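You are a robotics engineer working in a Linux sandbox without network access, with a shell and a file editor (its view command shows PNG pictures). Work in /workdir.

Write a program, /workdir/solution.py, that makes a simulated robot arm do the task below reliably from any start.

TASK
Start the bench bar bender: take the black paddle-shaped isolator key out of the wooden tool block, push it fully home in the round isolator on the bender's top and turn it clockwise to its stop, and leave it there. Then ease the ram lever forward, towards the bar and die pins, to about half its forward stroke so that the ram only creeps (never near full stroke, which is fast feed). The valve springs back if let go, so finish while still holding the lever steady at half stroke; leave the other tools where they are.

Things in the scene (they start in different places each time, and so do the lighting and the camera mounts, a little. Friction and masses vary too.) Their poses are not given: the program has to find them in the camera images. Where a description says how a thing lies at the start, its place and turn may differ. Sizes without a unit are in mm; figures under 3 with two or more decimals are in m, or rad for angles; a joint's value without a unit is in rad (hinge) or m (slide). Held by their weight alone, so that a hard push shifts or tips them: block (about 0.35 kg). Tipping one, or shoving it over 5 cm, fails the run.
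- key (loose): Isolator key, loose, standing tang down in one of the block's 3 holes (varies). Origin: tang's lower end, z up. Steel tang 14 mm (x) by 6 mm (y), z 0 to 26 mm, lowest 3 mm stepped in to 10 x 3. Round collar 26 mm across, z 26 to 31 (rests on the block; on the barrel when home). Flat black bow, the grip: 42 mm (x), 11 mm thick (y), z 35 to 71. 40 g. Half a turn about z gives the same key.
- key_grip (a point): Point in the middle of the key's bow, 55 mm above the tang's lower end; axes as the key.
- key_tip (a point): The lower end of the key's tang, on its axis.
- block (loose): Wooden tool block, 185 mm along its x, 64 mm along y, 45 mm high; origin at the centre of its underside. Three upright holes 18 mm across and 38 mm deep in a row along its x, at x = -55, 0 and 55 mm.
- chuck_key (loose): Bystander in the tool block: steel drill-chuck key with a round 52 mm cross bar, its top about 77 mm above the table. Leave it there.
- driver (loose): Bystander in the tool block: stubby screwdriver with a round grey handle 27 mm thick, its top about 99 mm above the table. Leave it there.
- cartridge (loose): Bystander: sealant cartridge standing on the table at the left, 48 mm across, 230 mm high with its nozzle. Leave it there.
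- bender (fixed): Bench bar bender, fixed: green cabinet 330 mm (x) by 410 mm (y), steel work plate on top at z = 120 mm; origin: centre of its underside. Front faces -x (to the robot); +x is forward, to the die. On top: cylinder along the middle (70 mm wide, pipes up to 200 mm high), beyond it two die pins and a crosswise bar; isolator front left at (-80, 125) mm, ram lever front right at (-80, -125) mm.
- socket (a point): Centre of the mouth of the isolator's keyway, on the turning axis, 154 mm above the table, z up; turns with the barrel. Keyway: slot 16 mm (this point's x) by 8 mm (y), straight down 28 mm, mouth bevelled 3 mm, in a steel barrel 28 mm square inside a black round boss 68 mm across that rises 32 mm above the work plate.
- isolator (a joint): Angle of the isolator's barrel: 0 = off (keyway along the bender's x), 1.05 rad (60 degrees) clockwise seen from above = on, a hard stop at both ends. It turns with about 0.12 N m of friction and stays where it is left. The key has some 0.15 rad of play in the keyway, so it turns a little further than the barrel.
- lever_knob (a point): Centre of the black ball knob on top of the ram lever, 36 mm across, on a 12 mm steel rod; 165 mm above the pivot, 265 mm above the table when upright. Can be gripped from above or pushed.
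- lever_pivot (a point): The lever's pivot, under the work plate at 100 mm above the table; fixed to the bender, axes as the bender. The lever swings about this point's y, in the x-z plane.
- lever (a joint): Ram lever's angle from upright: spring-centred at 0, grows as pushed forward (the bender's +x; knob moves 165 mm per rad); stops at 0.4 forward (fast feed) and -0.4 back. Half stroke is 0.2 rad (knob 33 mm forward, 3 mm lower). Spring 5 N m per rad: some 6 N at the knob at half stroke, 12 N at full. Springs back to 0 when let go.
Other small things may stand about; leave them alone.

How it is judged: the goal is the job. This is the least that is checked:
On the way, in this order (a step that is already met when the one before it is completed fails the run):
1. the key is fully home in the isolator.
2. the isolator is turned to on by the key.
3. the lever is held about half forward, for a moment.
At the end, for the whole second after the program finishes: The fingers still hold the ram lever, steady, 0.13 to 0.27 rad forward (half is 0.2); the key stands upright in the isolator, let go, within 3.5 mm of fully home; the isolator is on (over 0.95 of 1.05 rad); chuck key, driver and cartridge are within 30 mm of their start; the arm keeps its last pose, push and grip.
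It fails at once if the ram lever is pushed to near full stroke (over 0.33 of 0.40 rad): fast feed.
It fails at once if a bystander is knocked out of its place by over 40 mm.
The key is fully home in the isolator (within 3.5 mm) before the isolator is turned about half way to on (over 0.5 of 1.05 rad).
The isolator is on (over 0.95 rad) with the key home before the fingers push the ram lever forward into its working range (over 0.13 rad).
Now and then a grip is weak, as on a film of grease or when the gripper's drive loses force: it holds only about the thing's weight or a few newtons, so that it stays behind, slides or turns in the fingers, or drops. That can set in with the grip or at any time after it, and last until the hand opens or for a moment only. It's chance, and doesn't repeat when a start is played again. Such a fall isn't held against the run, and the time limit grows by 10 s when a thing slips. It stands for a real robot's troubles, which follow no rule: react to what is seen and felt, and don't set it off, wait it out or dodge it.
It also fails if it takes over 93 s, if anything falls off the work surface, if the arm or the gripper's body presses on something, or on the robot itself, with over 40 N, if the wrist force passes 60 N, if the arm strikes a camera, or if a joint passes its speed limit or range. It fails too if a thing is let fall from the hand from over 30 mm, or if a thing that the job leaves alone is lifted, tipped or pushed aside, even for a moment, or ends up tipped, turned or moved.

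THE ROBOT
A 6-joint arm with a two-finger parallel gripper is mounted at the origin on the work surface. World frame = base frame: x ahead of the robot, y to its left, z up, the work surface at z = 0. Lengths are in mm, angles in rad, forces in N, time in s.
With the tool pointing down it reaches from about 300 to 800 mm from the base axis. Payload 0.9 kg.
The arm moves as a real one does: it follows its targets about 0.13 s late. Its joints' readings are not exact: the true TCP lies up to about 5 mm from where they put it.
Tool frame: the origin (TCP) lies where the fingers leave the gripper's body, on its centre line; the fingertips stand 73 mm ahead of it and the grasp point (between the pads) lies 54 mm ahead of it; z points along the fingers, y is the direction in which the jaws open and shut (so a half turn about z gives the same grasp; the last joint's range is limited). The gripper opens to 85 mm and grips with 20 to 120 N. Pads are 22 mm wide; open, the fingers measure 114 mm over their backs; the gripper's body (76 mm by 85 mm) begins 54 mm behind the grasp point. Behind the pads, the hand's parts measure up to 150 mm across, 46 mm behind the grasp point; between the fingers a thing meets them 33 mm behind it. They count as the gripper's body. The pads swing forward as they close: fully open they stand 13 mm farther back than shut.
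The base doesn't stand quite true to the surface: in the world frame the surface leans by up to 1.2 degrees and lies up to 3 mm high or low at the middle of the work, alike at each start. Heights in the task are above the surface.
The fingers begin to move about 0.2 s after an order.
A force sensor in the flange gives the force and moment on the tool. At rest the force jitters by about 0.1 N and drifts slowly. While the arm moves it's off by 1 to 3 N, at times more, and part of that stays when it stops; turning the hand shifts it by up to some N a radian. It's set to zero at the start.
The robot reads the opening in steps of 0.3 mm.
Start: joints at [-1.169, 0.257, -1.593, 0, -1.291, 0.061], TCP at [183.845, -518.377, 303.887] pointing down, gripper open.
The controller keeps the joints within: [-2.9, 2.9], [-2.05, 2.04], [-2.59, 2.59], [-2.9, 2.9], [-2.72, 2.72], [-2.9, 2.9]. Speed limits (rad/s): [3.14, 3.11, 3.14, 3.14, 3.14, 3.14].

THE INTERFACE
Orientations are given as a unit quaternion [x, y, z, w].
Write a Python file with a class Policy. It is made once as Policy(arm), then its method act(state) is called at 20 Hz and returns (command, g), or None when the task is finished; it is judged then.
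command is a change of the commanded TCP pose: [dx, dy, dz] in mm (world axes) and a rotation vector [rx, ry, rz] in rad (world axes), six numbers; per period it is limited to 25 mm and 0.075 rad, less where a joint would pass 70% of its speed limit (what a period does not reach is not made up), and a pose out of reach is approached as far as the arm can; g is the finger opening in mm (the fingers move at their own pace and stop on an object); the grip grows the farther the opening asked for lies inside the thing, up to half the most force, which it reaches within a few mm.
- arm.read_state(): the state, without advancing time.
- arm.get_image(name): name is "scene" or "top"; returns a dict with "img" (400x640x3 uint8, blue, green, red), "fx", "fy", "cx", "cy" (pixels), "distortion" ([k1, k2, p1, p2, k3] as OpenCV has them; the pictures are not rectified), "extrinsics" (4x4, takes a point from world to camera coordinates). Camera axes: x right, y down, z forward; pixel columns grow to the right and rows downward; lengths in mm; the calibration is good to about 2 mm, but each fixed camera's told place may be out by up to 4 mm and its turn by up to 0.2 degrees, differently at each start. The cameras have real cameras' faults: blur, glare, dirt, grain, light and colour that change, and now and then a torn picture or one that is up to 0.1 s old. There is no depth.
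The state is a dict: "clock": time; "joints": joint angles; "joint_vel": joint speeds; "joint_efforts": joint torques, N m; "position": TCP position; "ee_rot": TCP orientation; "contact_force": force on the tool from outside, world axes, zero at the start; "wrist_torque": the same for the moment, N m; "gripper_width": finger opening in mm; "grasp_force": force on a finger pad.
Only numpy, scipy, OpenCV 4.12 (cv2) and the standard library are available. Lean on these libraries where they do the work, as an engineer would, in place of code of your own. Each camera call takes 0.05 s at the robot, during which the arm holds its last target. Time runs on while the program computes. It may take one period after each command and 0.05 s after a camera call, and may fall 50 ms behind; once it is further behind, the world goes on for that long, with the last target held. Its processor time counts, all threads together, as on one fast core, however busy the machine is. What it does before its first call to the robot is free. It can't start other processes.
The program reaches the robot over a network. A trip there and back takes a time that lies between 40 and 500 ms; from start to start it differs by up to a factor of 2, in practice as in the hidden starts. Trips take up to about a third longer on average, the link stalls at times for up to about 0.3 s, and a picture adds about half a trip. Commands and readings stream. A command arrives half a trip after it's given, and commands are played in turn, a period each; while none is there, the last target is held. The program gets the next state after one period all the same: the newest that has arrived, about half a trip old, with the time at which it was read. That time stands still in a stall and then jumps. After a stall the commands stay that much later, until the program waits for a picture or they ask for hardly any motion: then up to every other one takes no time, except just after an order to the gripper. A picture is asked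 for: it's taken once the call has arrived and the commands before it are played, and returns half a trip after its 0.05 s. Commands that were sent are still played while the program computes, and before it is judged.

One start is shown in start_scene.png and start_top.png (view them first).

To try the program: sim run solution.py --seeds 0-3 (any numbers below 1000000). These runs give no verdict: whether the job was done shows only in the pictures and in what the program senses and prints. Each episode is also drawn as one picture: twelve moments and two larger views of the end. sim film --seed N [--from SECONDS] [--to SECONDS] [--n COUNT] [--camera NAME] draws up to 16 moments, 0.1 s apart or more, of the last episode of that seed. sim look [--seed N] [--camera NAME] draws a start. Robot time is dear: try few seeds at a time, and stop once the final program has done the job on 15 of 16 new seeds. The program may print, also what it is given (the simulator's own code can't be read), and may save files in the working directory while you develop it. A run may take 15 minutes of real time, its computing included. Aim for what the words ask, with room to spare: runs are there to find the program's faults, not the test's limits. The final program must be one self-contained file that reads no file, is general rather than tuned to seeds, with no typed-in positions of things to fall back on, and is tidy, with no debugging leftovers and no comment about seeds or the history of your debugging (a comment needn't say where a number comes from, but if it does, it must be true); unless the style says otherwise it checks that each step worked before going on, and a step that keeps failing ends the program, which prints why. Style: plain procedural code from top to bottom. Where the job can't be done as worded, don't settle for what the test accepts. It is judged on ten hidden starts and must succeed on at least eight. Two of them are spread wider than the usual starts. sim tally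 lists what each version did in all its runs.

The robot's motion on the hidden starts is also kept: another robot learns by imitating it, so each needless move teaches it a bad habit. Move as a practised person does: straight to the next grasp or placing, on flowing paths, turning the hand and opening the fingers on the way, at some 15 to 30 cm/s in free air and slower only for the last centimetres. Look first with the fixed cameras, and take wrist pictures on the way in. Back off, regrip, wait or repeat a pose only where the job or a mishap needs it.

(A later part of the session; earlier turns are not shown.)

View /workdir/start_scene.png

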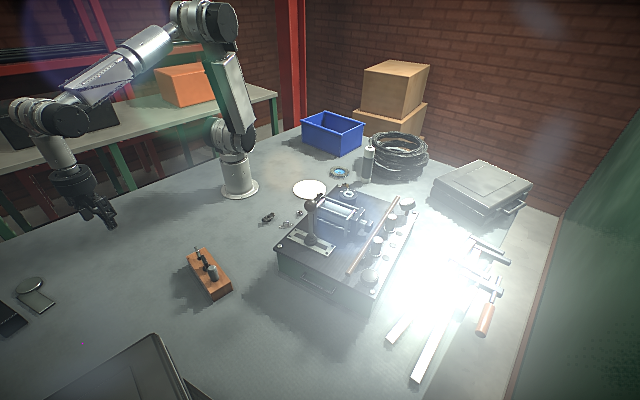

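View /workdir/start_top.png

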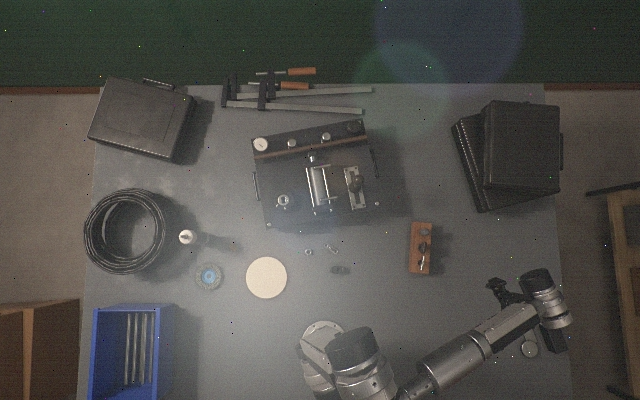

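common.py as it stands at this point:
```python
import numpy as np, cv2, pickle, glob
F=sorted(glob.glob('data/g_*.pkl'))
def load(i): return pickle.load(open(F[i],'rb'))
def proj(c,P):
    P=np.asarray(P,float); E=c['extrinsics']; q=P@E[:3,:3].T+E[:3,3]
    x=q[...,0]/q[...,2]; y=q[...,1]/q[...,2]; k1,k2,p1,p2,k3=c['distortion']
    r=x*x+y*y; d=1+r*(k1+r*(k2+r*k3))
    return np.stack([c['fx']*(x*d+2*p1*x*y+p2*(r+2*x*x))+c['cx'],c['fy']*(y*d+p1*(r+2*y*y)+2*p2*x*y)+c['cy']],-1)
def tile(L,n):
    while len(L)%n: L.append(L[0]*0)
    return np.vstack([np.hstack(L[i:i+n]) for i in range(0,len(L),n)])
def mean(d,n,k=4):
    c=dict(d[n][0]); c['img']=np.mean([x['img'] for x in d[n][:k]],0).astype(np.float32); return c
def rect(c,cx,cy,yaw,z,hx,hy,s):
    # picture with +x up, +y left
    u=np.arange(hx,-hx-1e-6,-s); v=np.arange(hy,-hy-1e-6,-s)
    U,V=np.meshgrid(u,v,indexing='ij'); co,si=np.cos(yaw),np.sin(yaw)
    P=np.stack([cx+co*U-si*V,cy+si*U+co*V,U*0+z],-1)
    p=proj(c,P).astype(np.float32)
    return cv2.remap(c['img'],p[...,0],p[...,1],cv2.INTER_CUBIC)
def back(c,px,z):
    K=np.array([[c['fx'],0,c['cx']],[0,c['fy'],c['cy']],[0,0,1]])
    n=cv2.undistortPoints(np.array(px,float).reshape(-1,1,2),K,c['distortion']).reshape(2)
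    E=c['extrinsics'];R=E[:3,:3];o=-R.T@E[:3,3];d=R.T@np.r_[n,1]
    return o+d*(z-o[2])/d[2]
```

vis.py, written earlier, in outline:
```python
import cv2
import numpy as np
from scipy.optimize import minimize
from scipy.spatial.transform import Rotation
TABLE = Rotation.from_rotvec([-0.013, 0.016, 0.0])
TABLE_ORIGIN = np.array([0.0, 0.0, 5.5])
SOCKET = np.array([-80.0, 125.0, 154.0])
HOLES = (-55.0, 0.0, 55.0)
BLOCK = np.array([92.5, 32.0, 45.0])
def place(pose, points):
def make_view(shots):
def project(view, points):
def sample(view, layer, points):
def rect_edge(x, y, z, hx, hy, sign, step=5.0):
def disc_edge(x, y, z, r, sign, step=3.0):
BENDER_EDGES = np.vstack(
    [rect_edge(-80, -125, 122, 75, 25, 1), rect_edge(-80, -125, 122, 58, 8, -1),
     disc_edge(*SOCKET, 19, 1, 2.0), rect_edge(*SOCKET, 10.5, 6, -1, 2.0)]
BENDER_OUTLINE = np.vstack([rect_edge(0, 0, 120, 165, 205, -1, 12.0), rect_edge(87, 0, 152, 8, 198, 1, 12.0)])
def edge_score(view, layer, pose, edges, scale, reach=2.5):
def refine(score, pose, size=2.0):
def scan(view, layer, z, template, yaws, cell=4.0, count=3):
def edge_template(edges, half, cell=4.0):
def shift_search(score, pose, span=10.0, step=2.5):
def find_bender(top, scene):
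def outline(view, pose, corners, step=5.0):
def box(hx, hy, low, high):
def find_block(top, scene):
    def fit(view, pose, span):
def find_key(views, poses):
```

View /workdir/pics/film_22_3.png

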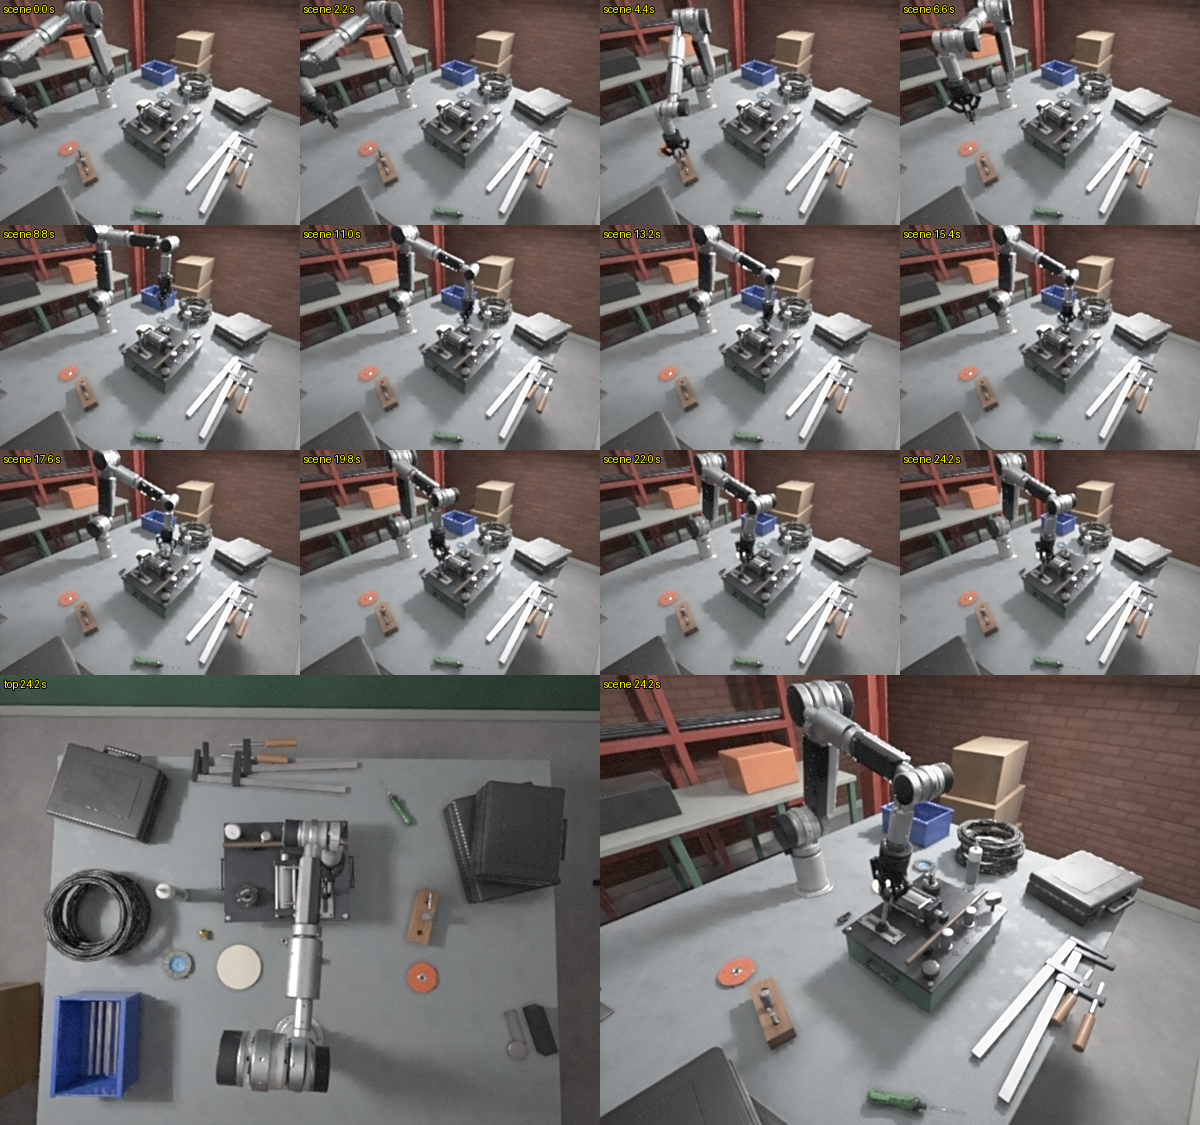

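```bash
cd /workdir; cat > t5.py <<'E'
import pickle,sys,glob
from common import tile
from vis import *
def rod(v,p):
    A=np.arange(-.1,.42,.005);S=[]
    for a in A:
        r=np.linspace(70,140,25)[:,None]; P=place(p,np.array([-80,-125,100])+r*[np.sin(a),0,np.cos(a)])
        n=np.cross(P[-1]-P[0],P[10]-v['eye']);n/=np.linalg.norm(n)
        g=np.array([sample(v,'grey',P+n*o) for o in (-9,-4,4,9)])
        S.append(np.abs(g[0]-g[1]).mean()+np.abs(g[2]-g[3]).mean())
    return A[np.argmax(S)]
if __name__=='__main__':
  L=[]
  for f in sys.argv[1:]:
    G=pickle.load(open(f,'rb'));I=G['info'];p=I['b']
    v=make_view([s for k,n,s in G['pics'] if n=='scene'][-1]); v0=make_view(G['pics'][1][2])
    print(f,rod(v0,p),rod(v,p))
    x,y=project(v,place(p,[[-80,-10,200]]))[0].astype(int)
    im=cv2.resize((v['img'][y-40:y+45,x-55:x+50]/255)**.7*255,None,fx=8,fy=8,interpolation=cv2.INTER_CUBIC).clip(0,255).astype('u1')
    for a,c in((.13,(0,0,255)),(.2,(0,255,0)),(.27,(0,0,255))):
      for q in project(v,place(p,[[-80+r*np.sin(a),-125,100+r*np.cos(a)] for r in (90,115,140,165)])): cv2.circle(im,tuple(((q-[x-55,y-40]+.5)*8).astype(int)),2,c,-1)
    L.append(im)
  cv2.imwrite('pics/a.png',tile(L,2))
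E
python3 t5.py data/r_17992177*
```

View /workdir/pics/a.png

```text
data/r_1799217716231314213.pkl -0.029999999999999943 -0.09
data/r_1799217716361768987.pkl 8.326672684688674e-17 0.21500000000000027
data/r_1799217716877885136.pkl -0.004999999999999921 0.19500000000000026
data/r_1799217718241337461.pkl -0.009999999999999926 0.18000000000000024
```

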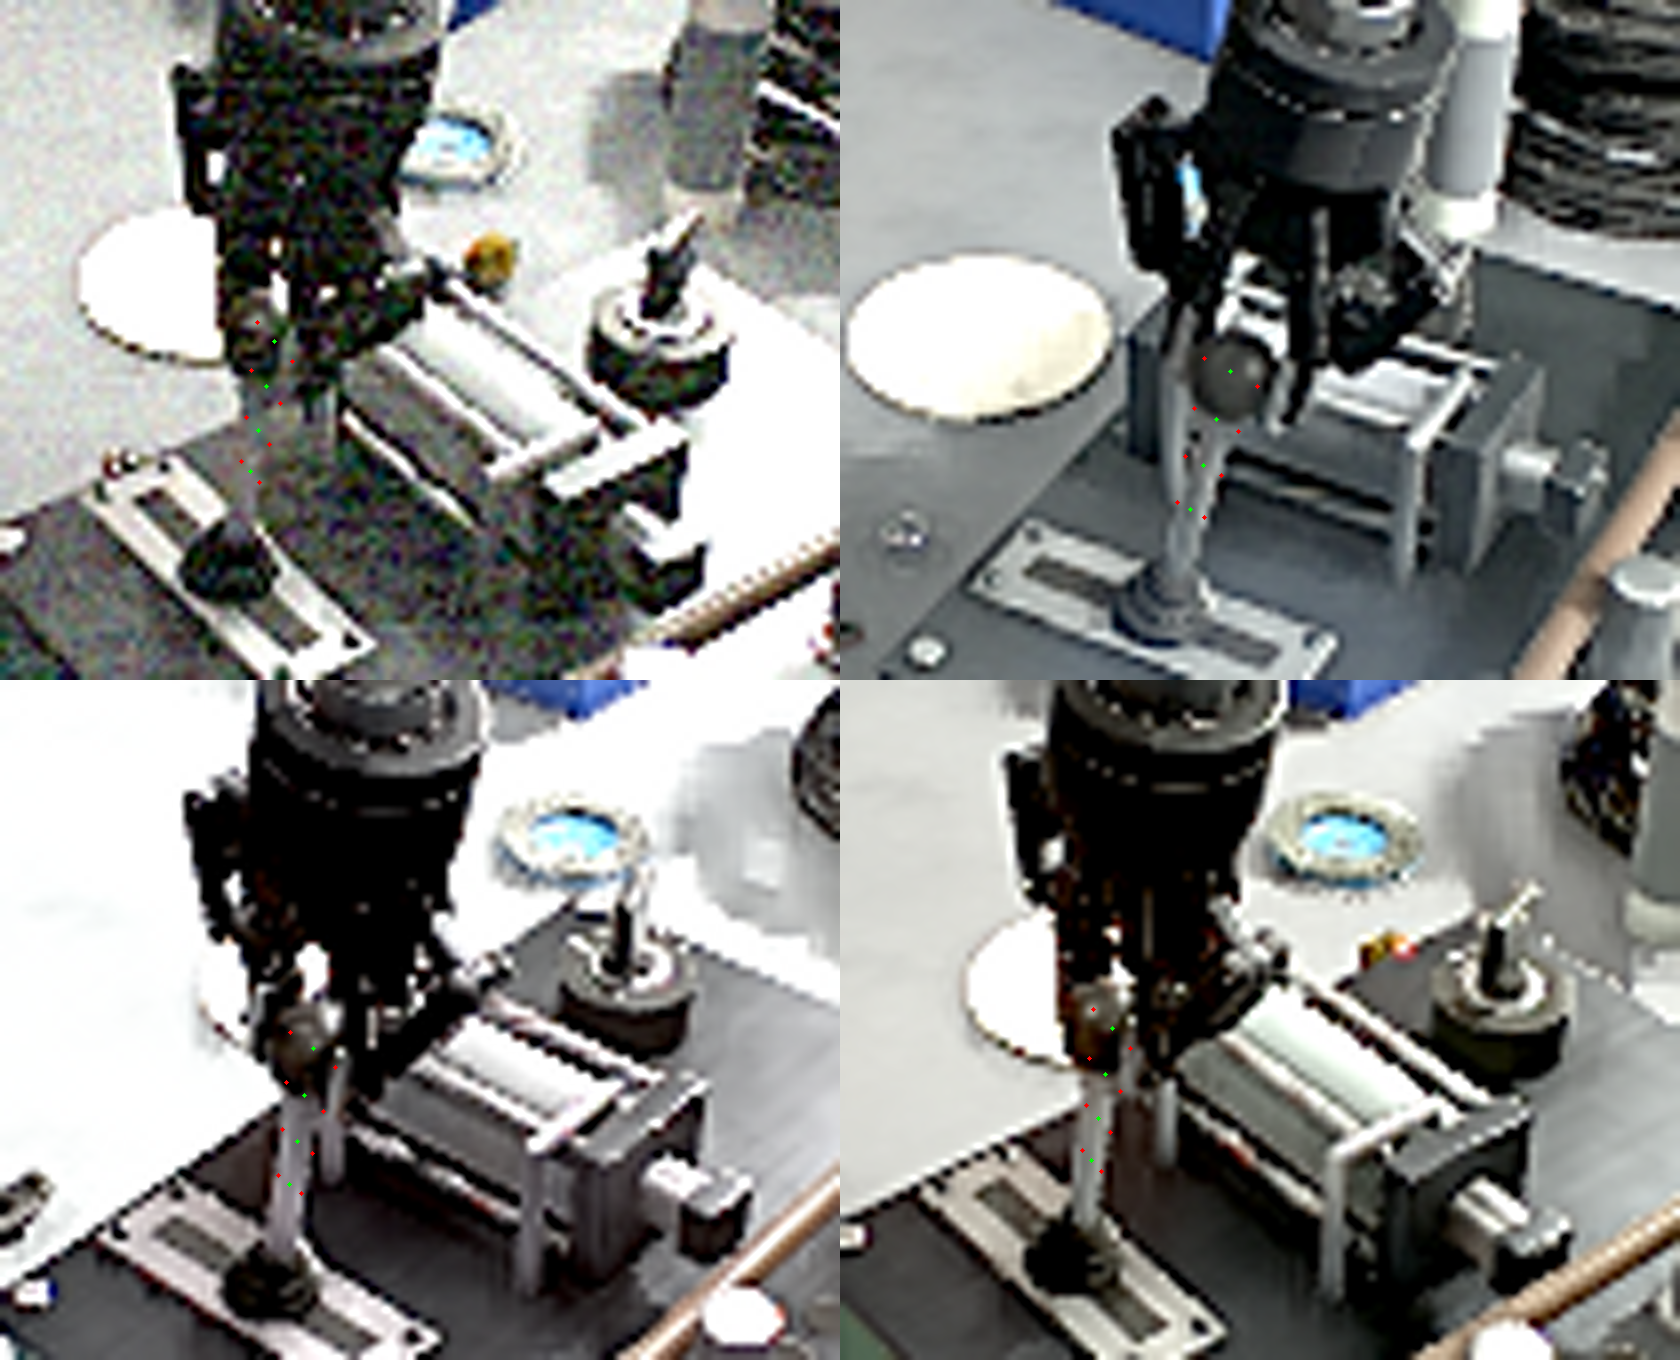

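```bash
cd /workdir; cat > solution.py <<'E'
"""Start the bench bar bender: key into the isolator, turn it on, hold the ram lever at half stroke.

The two fixed cameras give the poses of block and bender; the last millimetres are found by touch.
Everything is planned in the table frame (z square to the work surface), in mm, rad, N and s.
A pose is (x, y, yaw).  The hand's position is that of its grasp point.
The steps of the job are generators that yield one command per period.
"""
import cv2
import numpy as np
from scipy.interpolate import BSpline
from scipy.ndimage import gaussian_filter1d
from scipy.optimize import minimize
from scipy.spatial.transform import Rotation

# Work cell: lean and height of the surface in the world frame.
TABLE = Rotation.from_rotvec([-0.011, 0.017, 0.0])
TABLE_ORIGIN = np.array([0.0, 0.0, 6.0])
PERIOD = 0.05
UP = np.array([0.0, 0.0, 1.0])
GRASP_POINT = np.array([0.0, 0.0, 54.0])
SENSOR_TO_TIP = 0.24    # m, from the force sensor to the tip of the held key

# The things, each in its own frame.
HOLES = (-55.0, 0.0, 55.0)
TIP_IN_BLOCK = 19.0     # height of the key's tip while it stands in the block
TANG = 26.0
HOLD = 54.0             # the key is held this far above its tip: fingertips just over the collar
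SOCKET = np.array([-80.0, 125.0, 154.0])
KEY_TURN = 1.05 + 0.15  # barrel's travel and the key's play
PIVOT = np.array([-80.0, -125.0, 100.0])
LEVER = 165.0
HALF_STROKE = 0.2

SCENE_SHARE = 0.3       # weight of the oblique camera against the top one
TRIES = 4


class JobFailed(Exception):
    """A step did not work and cannot be put right."""


# ---------------------------------------------------------------- seeing

def place(pose, points):
    """Points of a thing that stands at pose, in the table frame."""
    c, s = np.cos(pose[2]), np.sin(pose[2])
    return np.asarray(points, float) @ np.array([[c, s, 0], [-s, c, 0], [0, 0, 1]]) + [pose[0], pose[1], 0]


def look(arm, name, count=3):
    """A camera's calibration and picture layers; the median of several shots drops grain and tears."""
    shots = [arm.get_image(name) for _ in range(count)]
    view = dict(shots[0])
    ext = np.asarray(view["extrinsics"], float)
    view["rot"] = ext[:3, :3] @ TABLE.as_matrix()
    view["shift"] = ext[:3, :3] @ TABLE_ORIGIN + ext[:3, 3]
    view["eye"] = -view["rot"].T @ view["shift"]
    img = np.median([shot["img"] for shot in shots], axis=0).astype(np.float32)
    blue, green, red = cv2.split(img)
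    mean = (blue + green + red) / 3
    view["grey"] = np.log(mean + 15)
    detail = view["grey"] - cv2.GaussianBlur(view["grey"], (0, 0), 6)
    spread = np.sqrt(cv2.GaussianBlur(detail ** 2, (0, 0), 10)) + 0.02
    view["light"] = cv2.GaussianBlur(detail / spread, (0, 0), 0.6)
    view["wood"] = cv2.GaussianBlur((red - (green + blue) / 2) / (mean + 20), (0, 0), 0.6)
    return view


def project(view, points):
    """Pixels of table-frame points (cv2.projectPoints is slow for this: it also works out a Jacobian)."""
    p = points @ view["rot"].T + view["shift"]
    x, y = p[..., 0] / p[..., 2], p[..., 1] / p[..., 2]
    k1, k2, p1, p2, k3 = view["distortion"]
    r = x * x + y * y
    d = 1 + r * (k1 + r * (k2 + r * k3))
    return np.stack([view["fx"] * (x * d + 2 * p1 * x * y + p2 * (r + 2 * x * x)) + view["cx"],
                     view["fy"] * (y * d + 2 * p2 * x * y + p1 * (r + 2 * y * y)) + view["cy"]], axis=-1)


def sample(view, layer, points):
    """Values of a picture layer at a list or a grid of table-frame points."""
    pixels = project(view, points).astype(np.float32)
    grid = pixels if pixels.ndim == 3 else pixels[None]
    values = cv2.remap(view[layer], grid, None, cv2.INTER_CUBIC, borderMode=cv2.BORDER_REPLICATE)
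    return values.reshape(pixels.shape[:-1])


def rect_edges(x, y, z, half_x, half_y, sign, spacing=5.0):
    """Edge rows (point, direction to the darker side) of a level rectangle, bright if sign is 1."""
    us = np.linspace(-half_x, half_x, int(2 * half_x / spacing) + 3)[1:-1]
    vs = np.linspace(-half_y, half_y, int(2 * half_y / spacing) + 3)[1:-1]
    return np.array([[x + s * half_x, y + v, z, s * sign, 0, 0] for s in (-1, 1) for v in vs]
                    + [[x + u, y + s * half_y, z, 0, s * sign, 0] for s in (-1, 1) for u in us], float)


def disc_edges(x, y, z, radius, spacing=3.0):
    """Edge rows of a bright level disc."""
    angles = np.linspace(0, 2 * np.pi, int(2 * np.pi * radius / spacing), endpoint=False)
    out = np.column_stack([np.cos(angles), np.sin(angles), np.zeros_like(angles)])
    return np.hstack([[x, y, z] + radius * out, out])


def outline_edges(view, pose, corners, spacing=5.0):
    """Edge rows round the silhouette of a bright convex thing."""
    hull = cv2.convexHull(project(view, place(pose, corners)).astype(np.float32), returnPoints=False)[:, 0]
    eye = place((0, 0, -pose[2]), view["eye"] - [pose[0], pose[1], 0])
    rows = []
    for a, b in zip(corners[hull], corners[np.roll(hull, 1)]):
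        out = np.cross(b - a, a - eye)
        out *= np.sign(out @ (a - corners.mean(axis=0))) / np.linalg.norm(out)
        rows += [np.r_[p, out] for p in np.linspace(a, b, int(np.linalg.norm(b - a) / spacing) + 3)[1:-1]]
    return np.array(rows)


def fit_edges(view, layer, edges, contrast, guess, span):
    """The pose within span of guess at which the edges match the picture best, and the match (-1 to 1)."""
    sides = np.stack([edges[:, :3] - 2.7 * edges[:, 3:], edges[:, :3] + 2.7 * edges[:, 3:]])

    def mismatch(pose):
        bright, dark = sample(view, layer, place(pose, sides))
        return -np.tanh((bright - dark) / contrast).mean()

    shifts = np.arange(-span, span + 0.1, 2.5)
    start = min((guess + [dx, dy, 0] for dx in shifts for dy in shifts), key=mismatch)
    unit = np.array([2.0, 2.0, 0.02])
    fit = minimize(lambda d: mismatch(start + d * unit), np.zeros(3), method="Nelder-Mead",
                   options={"initial_simplex": np.eye(4, 3, -1), "xatol": 0.04, "fatol": 1e-3, "maxfev": 160})
    return start + fit.x * unit, -fit.fun


def scan(view, layer, height, template, yaws, count):
    """The best few poses of a square plan-view template (4 mm cells) anywhere on the table."""
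    xs, ys = np.arange(100.0, 1040.0, 4), np.arange(-780.0, 780.0, 4)
    plan = sample(view, layer, np.stack(np.meshgrid(xs, ys, [height], indexing="ij"), axis=-1)[:, :, 0])
    half = len(template) // 2
    turned = [cv2.warpAffine(template, cv2.getRotationMatrix2D((half, half), np.degrees(yaw), 1), template.shape)
              for yaw in yaws]
    matches = np.array([cv2.matchTemplate(plan, t, cv2.TM_CCORR) for t in turned])
    best = matches.max(axis=0)
    poses = []
    for _ in range(count):
        col, row = cv2.minMaxLoc(best)[3]
        poses.append(np.array([xs[row + half], ys[col + half], yaws[matches[:, row, col].argmax()]]))
        cv2.circle(best, (col, row), 15, -1e9, -1)
    return poses


def blend(top_pose, scene_pose, scene_match, least):
    """One pose from the two cameras' fits; the oblique one counts only if it is sound."""
    gap = (scene_pose - top_pose) * [1, 1, 0]
    return top_pose + SCENE_SHARE * gap if scene_match > least and np.linalg.norm(gap) < 18 else top_pose


def find_bender(top, scene):
    """The bender's pose, or None."""
    marks = np.vstack([rect_edges(*PIVOT[:2], 122, 75, 25, 1),          # lever's gate plate
                       rect_edges(*PIVOT[:2], 122, 58, 8, -1),          # its slot
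                       disc_edges(*SOCKET, 19, 2.0),                    # barrel
                       rect_edges(*SOCKET, 10.5, 6, -1, 2.0),           # keyway
                       *[disc_edges(110, y, 179, 14.5) for y in (-60, 60)],   # die pins
                       *[disc_edges(x, y, 124, 7.5) for x, y in ((-150, -190), (-150, 190), (150, -190))]])  # bolts
    edges = np.vstack([marks,
                       rect_edges(0, 0, 120, 165, 205, -1, 12.0),       # work plate
                       rect_edges(87, 0, 152, 8, 198, 1, 12.0)])        # bar
    template = np.zeros((133, 133), np.float32)
    for sign in (1, -1):
        cells = np.rint(edges[:, :2] / 4 - sign * edges[:, 3:5]).astype(int) + 66
        np.add.at(template, tuple(cells.T), sign)
    guesses = scan(top, "light", 135, cv2.GaussianBlur(template, (0, 0), 0.8), np.arange(-0.7, 0.71, 0.05), 3)
    pose, match = max((fit_edges(top, "light", edges, 2.0, g, 5) for g in guesses), key=lambda fit: fit[1])
    if match < 0.25:
        return None
    return blend(pose, *fit_edges(scene, "light", marks, 2.0, pose, 12.5), 0.15)


def find_key_in_block(top, scene):
    """The pose of the key standing in the block, or None.  Its yaw is the block's: the jaws square it up."""
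    corners = np.array([[x, y, z] for x in (-92.5, 92.5) for y in (-32, 32) for z in (0, 45)])
    template = np.zeros((61, 61), np.float32)
    template[3:58, 17:44] = -1      # table round the block
    template[7:54, 22:39] = 1       # wood
    template[12:49, 28:33] = 0      # tools
    template[template < 0] *= (template > 0).sum() / (template < 0).sum()

    def fit(view, guess, span):
        return fit_edges(view, "wood", outline_edges(view, guess, corners), 0.4, guess, span)

    fits = []
    for guess in scan(top, "wood", 35, template, np.arange(-1.56, 1.57, 0.13), 4):
        top_pose, top_match = fit(top, guess, 5)
        scene_pose, scene_match = fit(scene, top_pose, 12.5)
        fits.append((2 * top_match + scene_match, top_pose, scene_pose, scene_match))
    match, top_pose, scene_pose, scene_match = max(fits, key=lambda f: f[0])
    bow = np.array([[x, y, z] for x in np.linspace(-17, 17, 9) for y in (-3, 0, 3) for z in (70, 80, 88)])
    shade = np.array([np.median(sample(top, "grey", place(top_pose, bow + [x, 0, 0])))
                      + 0.4 * np.median(sample(scene, "grey", place(scene_pose, bow + [x, 0, 0]))) for x in HOLES])
    if match < 0.8 or np.median(shade) - shade.min() < 0.1:
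        return None
    block = blend(top_pose, scene_pose, scene_match, 0.4)
    return np.r_[place(block, [HOLES[shade.argmin()], 0, 0])[:2], block[2]]


def survey(arm):
    """Poses of the bender and the key."""
    for _ in range(TRIES):
        top, scene = look(arm, "top"), look(arm, "scene")
        bender, key = find_bender(top, scene), find_key_in_block(top, scene)
        if bender is not None and key is not None:
            return bender, key
    raise JobFailed("cannot see the bender" if bender is None else "cannot see the key in the block")


# ---------------------------------------------------------------- moving

def facing(yaw):
    """The hand pointing down, with its x axis at yaw."""
    return Rotation.from_rotvec(yaw * UP) * Rotation.from_rotvec([np.pi, 0, 0])


def sense(hand, state):
    """Take in a state.  The hand's "at" is where it is; its "pos" and "rot" are where it was sent."""
    to_table = TABLE.inv()
    rot = to_table * Rotation.from_quat(state["ee_rot"])
    load = np.r_[to_table.apply(state["contact_force"]), to_table.apply(state["wrist_torque"])]
    hand.update(clock=state["clock"], at=to_table.apply(state["position"] - TABLE_ORIGIN) + rot.apply(GRASP_POINT),
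                at_rot=rot, width=state["gripper_width"], squeeze=state["grasp_force"],
                load=load, loads=hand["loads"][-7:] + [load])


def step(hand, pos=None, rot=None):
    """One period towards pos and rot."""
    pos = hand["pos"] if pos is None else np.array(pos, float)
    rot = hand["rot"] if rot is None else rot
    move = pos - rot.apply(GRASP_POINT) - hand["pos"] + hand["rot"].apply(GRASP_POINT)
    turn = (rot * hand["rot"].inv()).as_rotvec()
    hand.update(pos=pos, rot=rot)
    sense(hand, (yield np.r_[TABLE.apply(move), TABLE.apply(turn)], hand["opening"]))


def wait(hand, seconds, until=lambda: False):
    """Keep still for so long by the robot's clock, or until the condition holds."""
    end = hand["clock"] + seconds
    while hand["clock"] < end and not until():
        yield from step(hand)


def ease(u):
    u = np.clip(u, 0, 1)
    return u * u * (3 - 2 * u)


def plan_path(points, speed, slow_start, slow_end, accel=700.0, creep=60.0):
    """Positions, one per period, along a spline that rounds the corners of the polyline."""
    degree = min(2, len(points) - 1)
    knots = np.r_[[0] * degree, np.linspace(0, 1, len(points) - degree + 1), [1] * degree]
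    curve = BSpline(knots, np.array(points, float), degree)(np.linspace(0, 1, 400))
    along = np.r_[0, np.cumsum(np.linalg.norm(np.diff(curve, axis=0), axis=1))]
    s, ds = np.linspace(0, max(along[-1], 1e-3), 200, retstep=True)
    curve = np.column_stack([np.interp(s, along, c) for c in curve.T])
    bend = np.linalg.norm(np.gradient(np.gradient(curve, ds, axis=0), ds, axis=0), axis=1)
    cap = np.minimum(speed, np.sqrt(1.5 * accel / (bend + 1e-6)))
    cap[(s < slow_start) | (s > s[-1] - slow_end)] = creep
    cap[[0, -1]] = 0
    v = np.sqrt(np.min(cap ** 2 + 2 * accel * np.abs(s[:, None] - s), axis=1))
    t = np.r_[0, np.cumsum(2 * ds / (v[1:] + v[:-1]))]
    ticks = np.arange(-1, np.ceil(t[-1] / PERIOD) + 3) * PERIOD
    done = gaussian_filter1d(np.interp(ticks, t, s), 1.0, mode="nearest", radius=2)
    return np.column_stack([np.interp(done, s, c) for c in curve.T])


def glide(hand, points, rot=None, speed=250.0, turn_during=(0.0, 0.8), slow_start=0.0, slow_end=0.0,
          end_opening=None, unless=lambda: False):
    """One flowing move past the points to the last, turning on the way.  False if it was broken off."""
    path = plan_path([hand["pos"], *points], speed, slow_start, slow_end)
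    start = hand["rot"]
    swing = np.zeros(3) if rot is None else (rot * start.inv()).as_rotvec()
    first, last = turn_during
    for i, pos in enumerate(path, 1):
        if end_opening is not None and len(path) - i < 3:
            hand["opening"] = end_opening       # early, as the fingers start late
        yield from step(hand, pos, Rotation.from_rotvec(swing * ease((i / len(path) - first) / (last - first))) * start)
        if unless():
            return False
    return True


def grip(hand, thickness):
    """Close the fingers.  True if they hold something of that thickness."""
    hand["opening"] = max(thickness - 15.0, 0.0)
    yield from wait(hand, 1.6, lambda: hand["squeeze"] > 40)
    yield from step(hand)
    return abs(hand["width"] - thickness) < 4.5


def let_go(hand, opening):
    """Open the fingers and wait until they are clear."""
    clear = min(hand["width"] + 6, opening - 2)
    hand["opening"] = opening
    yield from wait(hand, 1.6, lambda: hand["width"] > clear and hand["squeeze"] < 1)


def tare(hand):
    hand["zero"] = np.mean(hand["loads"], axis=0)


def felt(hand):
    """Side force on the key (from the moment, which is the cleaner signal), upward force, and twist."""
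    load = hand["load"] - hand["zero"]
    return np.array([-load[4], load[3]]) / SENSOR_TO_TIP, load[2], load[5]


def give_way(hand):
    """The next position, moved sideways towards where the side force on the key would vanish."""
    side = felt(hand)[0]
    size = np.linalg.norm(side)
    pos = hand["pos"].copy()
    if size > 1.0:
        relaxed = hand["at"][:2] + side * (1 - 1.0 / size) / 2.6
        pos[:2] += np.clip(0.4 * (relaxed - pos[:2]), -0.7, 0.7)
    return pos


def key_lost(hand):
    return hand["width"] < 6


# ---------------------------------------------------------------- the job

def take_key(hand, key):
    """Reach down to the upright key and grip its bow.  True if it is held."""
    spot = np.r_[key[:2], TIP_IN_BLOCK + HOLD]
    hand["opening"] = 38.0
    far = np.linalg.norm(hand["pos"][:2] - spot[:2]) > 10
    way = [np.r_[spot[:2], 200], spot + 50 * UP, spot] if far else [spot]
    yield from glide(hand, way, facing(key[2]), slow_end=12, end_opening=0.0)
    return (yield from grip(hand, 11))


def carry_key(hand, bender):
    """Draw the key out and swing it over the lever to above the keyway.  True if it is still held."""
    start = hand["pos"]
    above = place(bender, SOCKET) + (HOLD + 30) * UP
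    high = PIVOT[2] + LEVER + HOLD + 55
    way = [start + 60 * UP, np.r_[start[:2], high], np.r_[place(bender, PIVOT)[:2], high],
           np.r_[above[:2], high - 25], above + 25 * UP, above]
    return (yield from glide(hand, way, facing(bender[2]), turn_during=(0.2, 0.7), slow_start=20,
                             unless=lambda: key_lost(hand)))


def press_down(hand, home):
    """Lower the key, giving way sideways, until it is stopped.  Returns its height over home.

    The target leads the arm by a few mm at most, which bounds the force however late the readings are.
    """
    lowest, since = hand["at"][2], hand["clock"]
    touched = False
    while not key_lost(hand):
        side, up, _ = felt(hand)
        height = hand["at"][2] - home
        if hand["at"][2] < lowest - 0.4:
            lowest, since = hand["at"][2], hand["clock"]
        patience = 1.3 if up < 8 or np.linalg.norm(side) > 3.5 else 0.4
        if (height < 4 and up > 8) or height < -10 or hand["clock"] > since + patience:
            break
        touched = touched or up > 4 or height < TANG + 2
        pos = give_way(hand) if touched else hand["pos"].copy()
        clear = up < 4 and (height > TANG + 8 or 9 < height < TANG - 8)
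        lead = 8.0 if clear else 5.0
        if up > 20:
            pos[2] += 0.3 * max(hand["at"][2] - 3.5 - pos[2], 0)
        else:
            pos[2] -= np.clip(0.6 * (pos[2] - hand["at"][2] + lead), 0, lead / 5)
        yield from step(hand, pos)
    return hand["at"][2] - home


def regrip(hand, home, yaw=None):
    """Let the key settle in the keyway and take it again at the proper height.  True if it is held."""
    yield from let_go(hand, 32.0)
    yield from glide(hand, [np.r_[hand["at"][:2], home + 1]], None if yaw is None else facing(yaw), speed=60)
    yield from wait(hand, 0.25)
    tare(hand)
    return (yield from grip(hand, 11))


def insert_key(hand, bender):
    """Push the key home, feeling round for the keyway if it lands beside it.  False if the key is lost."""
    mouth = place(bender, SOCKET)
    home = mouth[2] - TANG + HOLD
    probes = [(0, -7), (0, 7), (8, 0), (-8, 0), (8, -7), (-8, -7), (-8, 7), (8, 7),
              (16, 0), (-16, 0), (0, -14), (0, 14), (16, -7), (-16, -7), (-16, 7), (16, 7)]
    tare(hand)
    regrips = 0
    while probes and regrips < TRIES:
        height = yield from press_down(hand, home)
        if key_lost(hand):
            return False
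        if -3 < height < 5 and hand["width"] < 12.5:
            return True
        captive = height < TANG - 12
        if not captive:
            top = hand["at"][2] + 6
            target = np.r_[place(np.r_[mouth[:2], bender[2]], [*probes.pop(0), 0])[:2], top]
            yield from glide(hand, [np.r_[hand["at"][:2], top]], speed=40)
            yield from wait(hand, 1.0, lambda: hand["at"][2] > top - 2.5)
            captive = not (yield from glide(hand, [target], speed=15,
                                            unless=lambda: np.linalg.norm(felt(hand)[0]) > 9))
        if captive:
            print("the key has moved in the fingers: taking it again")
            regrips += 1
            for _ in range(8):
                yield from step(hand, give_way(hand))
            if not (yield from regrip(hand, home)) and key_lost(hand):
                return False
    raise JobFailed("the key does not go home in the keyway")


def turn_key(hand, bender):
    """Turn the key clockwise until the stop is felt."""
    home = hand["at"][2]

    def turned(rot):
        return -(rot * facing(bender[2]).inv()).as_rotvec()[2]

    for _ in range(TRIES):
        angle, rate = turned(hand["rot"]), 0.0
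        while hand["width"] < 13 and felt(hand)[2] < 0.4 and turned(hand["at_rot"]) < KEY_TURN + 0.2:
            rate = min(rate + 0.01, 0.045 if angle < KEY_TURN - 0.05 else 0.018)
            angle = min(angle + rate, turned(hand["at_rot"]) + 0.3, KEY_TURN + 0.25)
            yield from step(hand, np.r_[give_way(hand)[:2], home + 0.3], facing(bender[2] - angle))
        if hand["width"] < 13 and felt(hand)[2] >= 0.4 and turned(hand["at_rot"]) > KEY_TURN - 0.08:
            return
        print("the key has not reached its stop: taking it again")
        yield from wait(hand, 0.35)
        behind = max(hand["width"] - 10, 0) / 22 + 0.05
        if not (yield from regrip(hand, home - 1, bender[2] - max(turned(hand["at_rot"]) - behind, 0))):
            raise JobFailed("the key cannot be gripped in the isolator")
    raise JobFailed("the isolator does not turn to its stop")


def swing_lever(hand, bender, first, last, seconds, unless=lambda: False):
    """Move the hand with the lever, on its arc, from one angle to another.  Returns the angle reached."""
    across = place((0, 0, bender[2]), [0, 1, 0])
    for u in np.linspace(0, 1, round(seconds / PERIOD) + 1)[1:]:
        angle = first + (last - first) * ease(u)
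        tilt = Rotation.from_rotvec(angle * across)
        yield from step(hand, place(bender, PIVOT) + tilt.apply(LEVER * UP), tilt * facing(bender[2] - np.pi / 2))
        if unless():
            break
    return angle


def hold_lever(hand, bender):
    """Leave the key, slide the open jaws onto the knob from the side, and ease it to half stroke."""
    def slipping():
        return abs(hand["width"] - 35) > 4.5

    yield from let_go(hand, 70.0)
    knob = place(bender, PIVOT + LEVER * UP)
    start = hand["pos"]
    way = [start + 45 * UP, np.r_[start[:2], knob[2] + 7], place(bender, PIVOT + [0, 65, LEVER + 3]), knob]
    yield from glide(hand, way, facing(bender[2] - np.pi / 2), turn_during=(0.25, 0.65), slow_end=8, end_opening=20.0)
    for _ in range(TRIES):
        tare(hand)
        if (yield from grip(hand, 35)):
            angle = yield from swing_lever(hand, bender, 0, HALF_STROKE + 0.01, 1.3, slipping)
            yield from wait(hand, 0.6, slipping)
            load = np.mean(hand["loads"][-4:], axis=0) - hand["zero"]
            sensor = hand["rot"].apply([0, 0, -1]) * (LEVER - HOLD + 1000 * SENSOR_TO_TIP) / 1000
            spring = -(load[3:] + np.cross(sensor, load[:3])) @ place((0, 0, bender[2]), [0, 1, 0])
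            if not slipping() and spring > 0.3:
                return
            yield from swing_lever(hand, bender, angle, 0, 0.8)
        print("the lever is not held: taking it again")
        yield from let_go(hand, 60.0)
    raise JobFailed("the lever cannot be held at half stroke")


def do_job(arm, state):
    hand = {"opening": 85.0, "loads": []}
    sense(hand, state)
    hand.update(pos=hand["at"], rot=hand["at_rot"])
    bender, key = survey(arm)

    for _ in range(TRIES):
        if (yield from take_key(hand, key)) and (yield from carry_key(hand, bender)) \
                and (yield from insert_key(hand, bender)):
            break
        if hand["at"][2] > TIP_IN_BLOCK + HOLD + 75:
            raise JobFailed("the key was dropped")
        print("the key stayed in the block: taking it again")
        yield from let_go(hand, 38.0)
    else:
        raise JobFailed("the key cannot be taken from the block")

    # The jaws centre the key across its bow, so the hand's place before and after the turn fixes the keyway's.
    jaws, seats = [hand["rot"].apply([0, 1, 0])[:2]], [hand["at"][:2]]
    yield from turn_key(hand, bender)
    jaws.append(hand["rot"].apply([0, 1, 0])[:2])
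    seats.append(hand["at"][:2])
    keyway = np.linalg.solve(jaws, np.sum(np.multiply(jaws, seats), axis=1))
    bender = bender + np.r_[np.clip(keyway - place(bender, SOCKET)[:2], -7, 7), 0]

    yield from hold_lever(hand, bender)
    print("done: key home and turned on, lever held at half stroke")


class Policy:
    def __init__(self, arm):
        self.arm = arm
        self.job = None

    def act(self, state):
        try:
            if self.job is None:
                self.job = do_job(self.arm, state)
                return next(self.job)
            return self.job.send(state)
        except JobFailed as reason:
            print("stopped:", reason)
        except StopIteration:
            pass
        return None
E
cat > hook.py <<'E'

import pickle,time,sys
LOG={'rows':[],'pics':[],'info':{'fits':[],'ev':[]}}
_step,_blend,_Policy,_survey=step,blend,Policy,survey
def step(hand,pos=None,rot=None):
    f=sys._getframe(1);names=[]
    while f is not None and f.f_code.co_name!='act': names.append(f.f_code.co_name);f=f.f_back
    names=[n for n in names if n not in('glide','wait','do_job')]
    yield from _step(hand,pos,rot)
    LOG['rows'].append((names[0] if names else '',np.r_[hand['clock'],hand['pos'],hand['at'],hand['load'],hand['width'],hand['squeeze'],hand['opening'],hand['rot'].as_euler('xyz')[2],hand['at_rot'].as_euler('xyz')[2]]))
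def blend(a,b,m,l):
    LOG['info']['fits'].append((a,b,m));return _blend(a,b,m,l)
def survey(arm):
    r=_survey(arm);LOG['info']['bender'],LOG['info']['key']=r[:2];return r
_hl=hold_lever
def hold_lever(hand,bender):
    LOG['info']['bender2']=bender
    yield from _hl(hand,bender)
class Arm:
    def __init__(s,a): s.a=a
    def read_state(s): return s.a.read_state()
    def get_image(s,n):
        r=s.a.get_image(n);LOG['pics'].append((len(LOG['rows']),n,r));return r
class Policy(_Policy):
    def __init__(s,arm): super().__init__(Arm(arm))
    def act(s,st):
        r=super().act(st)
        if r is None:
            for n in('scene','scene','top'): s.arm.get_image(n)
            n='data/s_%d.pkl'%(time.time_ns()//1000%10**10);pickle.dump(LOG,open(n,'wb'));I=LOG['info']
            print(n,(I.get('bender2',I['bender'])-I['bender']).round(1))
        return r
E
cat > t6.py <<'E'
from common import load,F
import solution as S, numpy as np,time
class A:
    def __init__(s,d): s.d=d;s.k=0
    def get_image(s,n): s.k+=1;return s.d[n][s.k%4]
for i in range(len(F)):
    t=time.process_time();print(i,*[np.round(x,2) for x in S.survey(A(load(i)))],round(time.process_time()-t,2))
E
python3 t6.py; cat solution.py hook.py > dev.py; sim run dev.py --seeds 4-11 | grep -v drawn
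```

```text
0 [6.0541e+02 1.3631e+02 1.8000e-01] [ 4.2371e+02 -4.0868e+02 -8.0000e-02] 0.18
1 [ 6.1484e+02  5.3350e+01 -2.0000e-01] [ 6.1361e+02 -3.3118e+02 -1.4000e-01] 0.17
2 [ 6.3185e+02  1.1647e+02 -9.0000e-02] [ 4.5142e+02 -4.2760e+02 -3.8000e-01] 0.18
3 [ 6.4055e+02  8.3060e+01 -1.7000e-01] [ 5.0080e+02 -2.9405e+02  2.2000e-01] 0.17
4 [ 5.8207e+02  5.7420e+01 -1.7000e-01] [ 4.2568e+02 -2.1387e+02 -1.0000e-02] 0.17
5 [5.6625e+02 4.6260e+01 3.0000e-02] [ 3.7356e+02 -4.1256e+02 -2.5000e-01] 0.17
6 [ 6.0507e+02  6.1090e+01 -5.0000e-02] [ 5.5154e+02 -3.5785e+02 -2.1000e-01] 0.18
7 [5.8860e+02 1.3596e+02 1.1000e-01] [ 4.9597e+02 -3.7406e+02 -4.4000e-01] 0.18
8 [6.3859e+02 5.7210e+01 1.1000e-01] [ 5.3050e+02 -2.5531e+02  2.5000e-01] 0.19
9 [ 6.1317e+02  1.2771e+02 -1.1000e-01] [ 4.1839e+02 -3.4418e+02 -2.9000e-01] 0.18
10 [ 5.6621e+02  7.9360e+01 -1.9000e-01] [ 493.93 -381.44   -0.64] 0.18
11 [ 6.4183e+02  4.7850e+01 -1.4000e-01] [ 3.5330e+02 -4.1877e+02  3.4000e-01] 0.19
12 [ 6.3921e+02  1.2483e+02 -1.0000e-01] [ 3.9086e+02 -2.7970e+02 -1.7000e-01] 0.19
13 [ 5.8289e+02  1.3520e+02 -1.3000e-01] [ 4.9319e+02 -3.0136e+02  1.0000e-01] 0.19
14 [6.3295e+02 6.7380e+01 1.5000e-01] [ 560.36 -289.42    0.66] 0.18
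15 [ 6.2149e+02  1.1796e+02 -1.8000e-01] [ 386.33 -278.03   -0.44] 0.18
seed 4: ran (22.59 s, 0.14 s of it while the program computed)
  peaks (forces smoothed over 0.04 s; joint_speed as a share of its limit): {'wrist_N': 17.23, 'joint_speed': 0.27}
  printed:
    done: key home and turned on, lever held at half stroke
    data/s_8005179882.pkl [ 3.7 -3.5  0. ]
seed 5: ran (22.11 s, 0.13 s of it while the program computed)
  peaks (forces smoothed over 0.04 s; joint_speed as a share of its limit): {'wrist_N': 17.79, 'joint_speed': 0.27}
  printed:
    done: key home and turned on, lever held at half stroke
    data/s_8004501830.pkl [ 0.3 -1.6  0. ]
seed 6: ran (24.85 s, 0.14 s of it while the program computed)
  peaks (forces smoothed over 0.04 s; joint_speed as a share of its limit): {'wrist_N': 22.7, 'joint_speed': 0.26}
  printed:
    done: key home and turned on, lever held at half stroke
    data/s_8009997273.pkl [ 4.8 -1.1  0. ]
seed 7: ran (23.96 s, 0.15 s of it while the program computed)
  peaks (forces smoothed over 0.04 s; joint_speed as a share of its limit): {'wrist_N': 23.69, 'joint_speed': 0.27}
  printed:
    done: key home and turned on, lever held at half stroke
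    data/s_8010005343.pkl [ 3.5 -1.6  0. ]
seed 8: ran (23.49 s, 0.12 s of it while the program computed)
  peaks (forces smoothed over 0.04 s; joint_speed as a share of its limit): {'wrist_N': 21.61, 'joint_speed': 0.27}
  printed:
    done: key home and turned on, lever held at half stroke
    data/s_8032807319.pkl [1.2 0.9 0. ]
seed 9: ran (22.82 s, 0.12 s of it while the program computed)
  peaks (forces smoothed over 0.04 s; joint_speed as a share of its limit): {'wrist_N': 21.96, 'joint_speed': 0.27}
  printed:
    done: key home and turned on, lever held at half stroke
    data/s_8035240575.pkl [-0.4 -4.4  0. ]
seed 10: ran (23.28 s, 0.13 s of it while the program computed)
  peaks (forces smoothed over 0.04 s; joint_speed as a share of its limit): {'wrist_N': 20.15, 'joint_speed': 0.31}
  printed:
    done: key home and turned on, lever held at half stroke
    data/s_8036567786.pkl [ 3.7 -4.6  0. ]
seed 11: ran (21.9 s, 0.14 s of it while the program computed)
  peaks (forces smoothed over 0.04 s; joint_speed as a share of its limit): {'wrist_N': 22.02, 'joint_speed': 0.26}
  printed:
    done: key home and turned on, lever held at half stroke
    data/s_8035914282.pkl [ 4.7 -0.9  0. ]
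8 run
```

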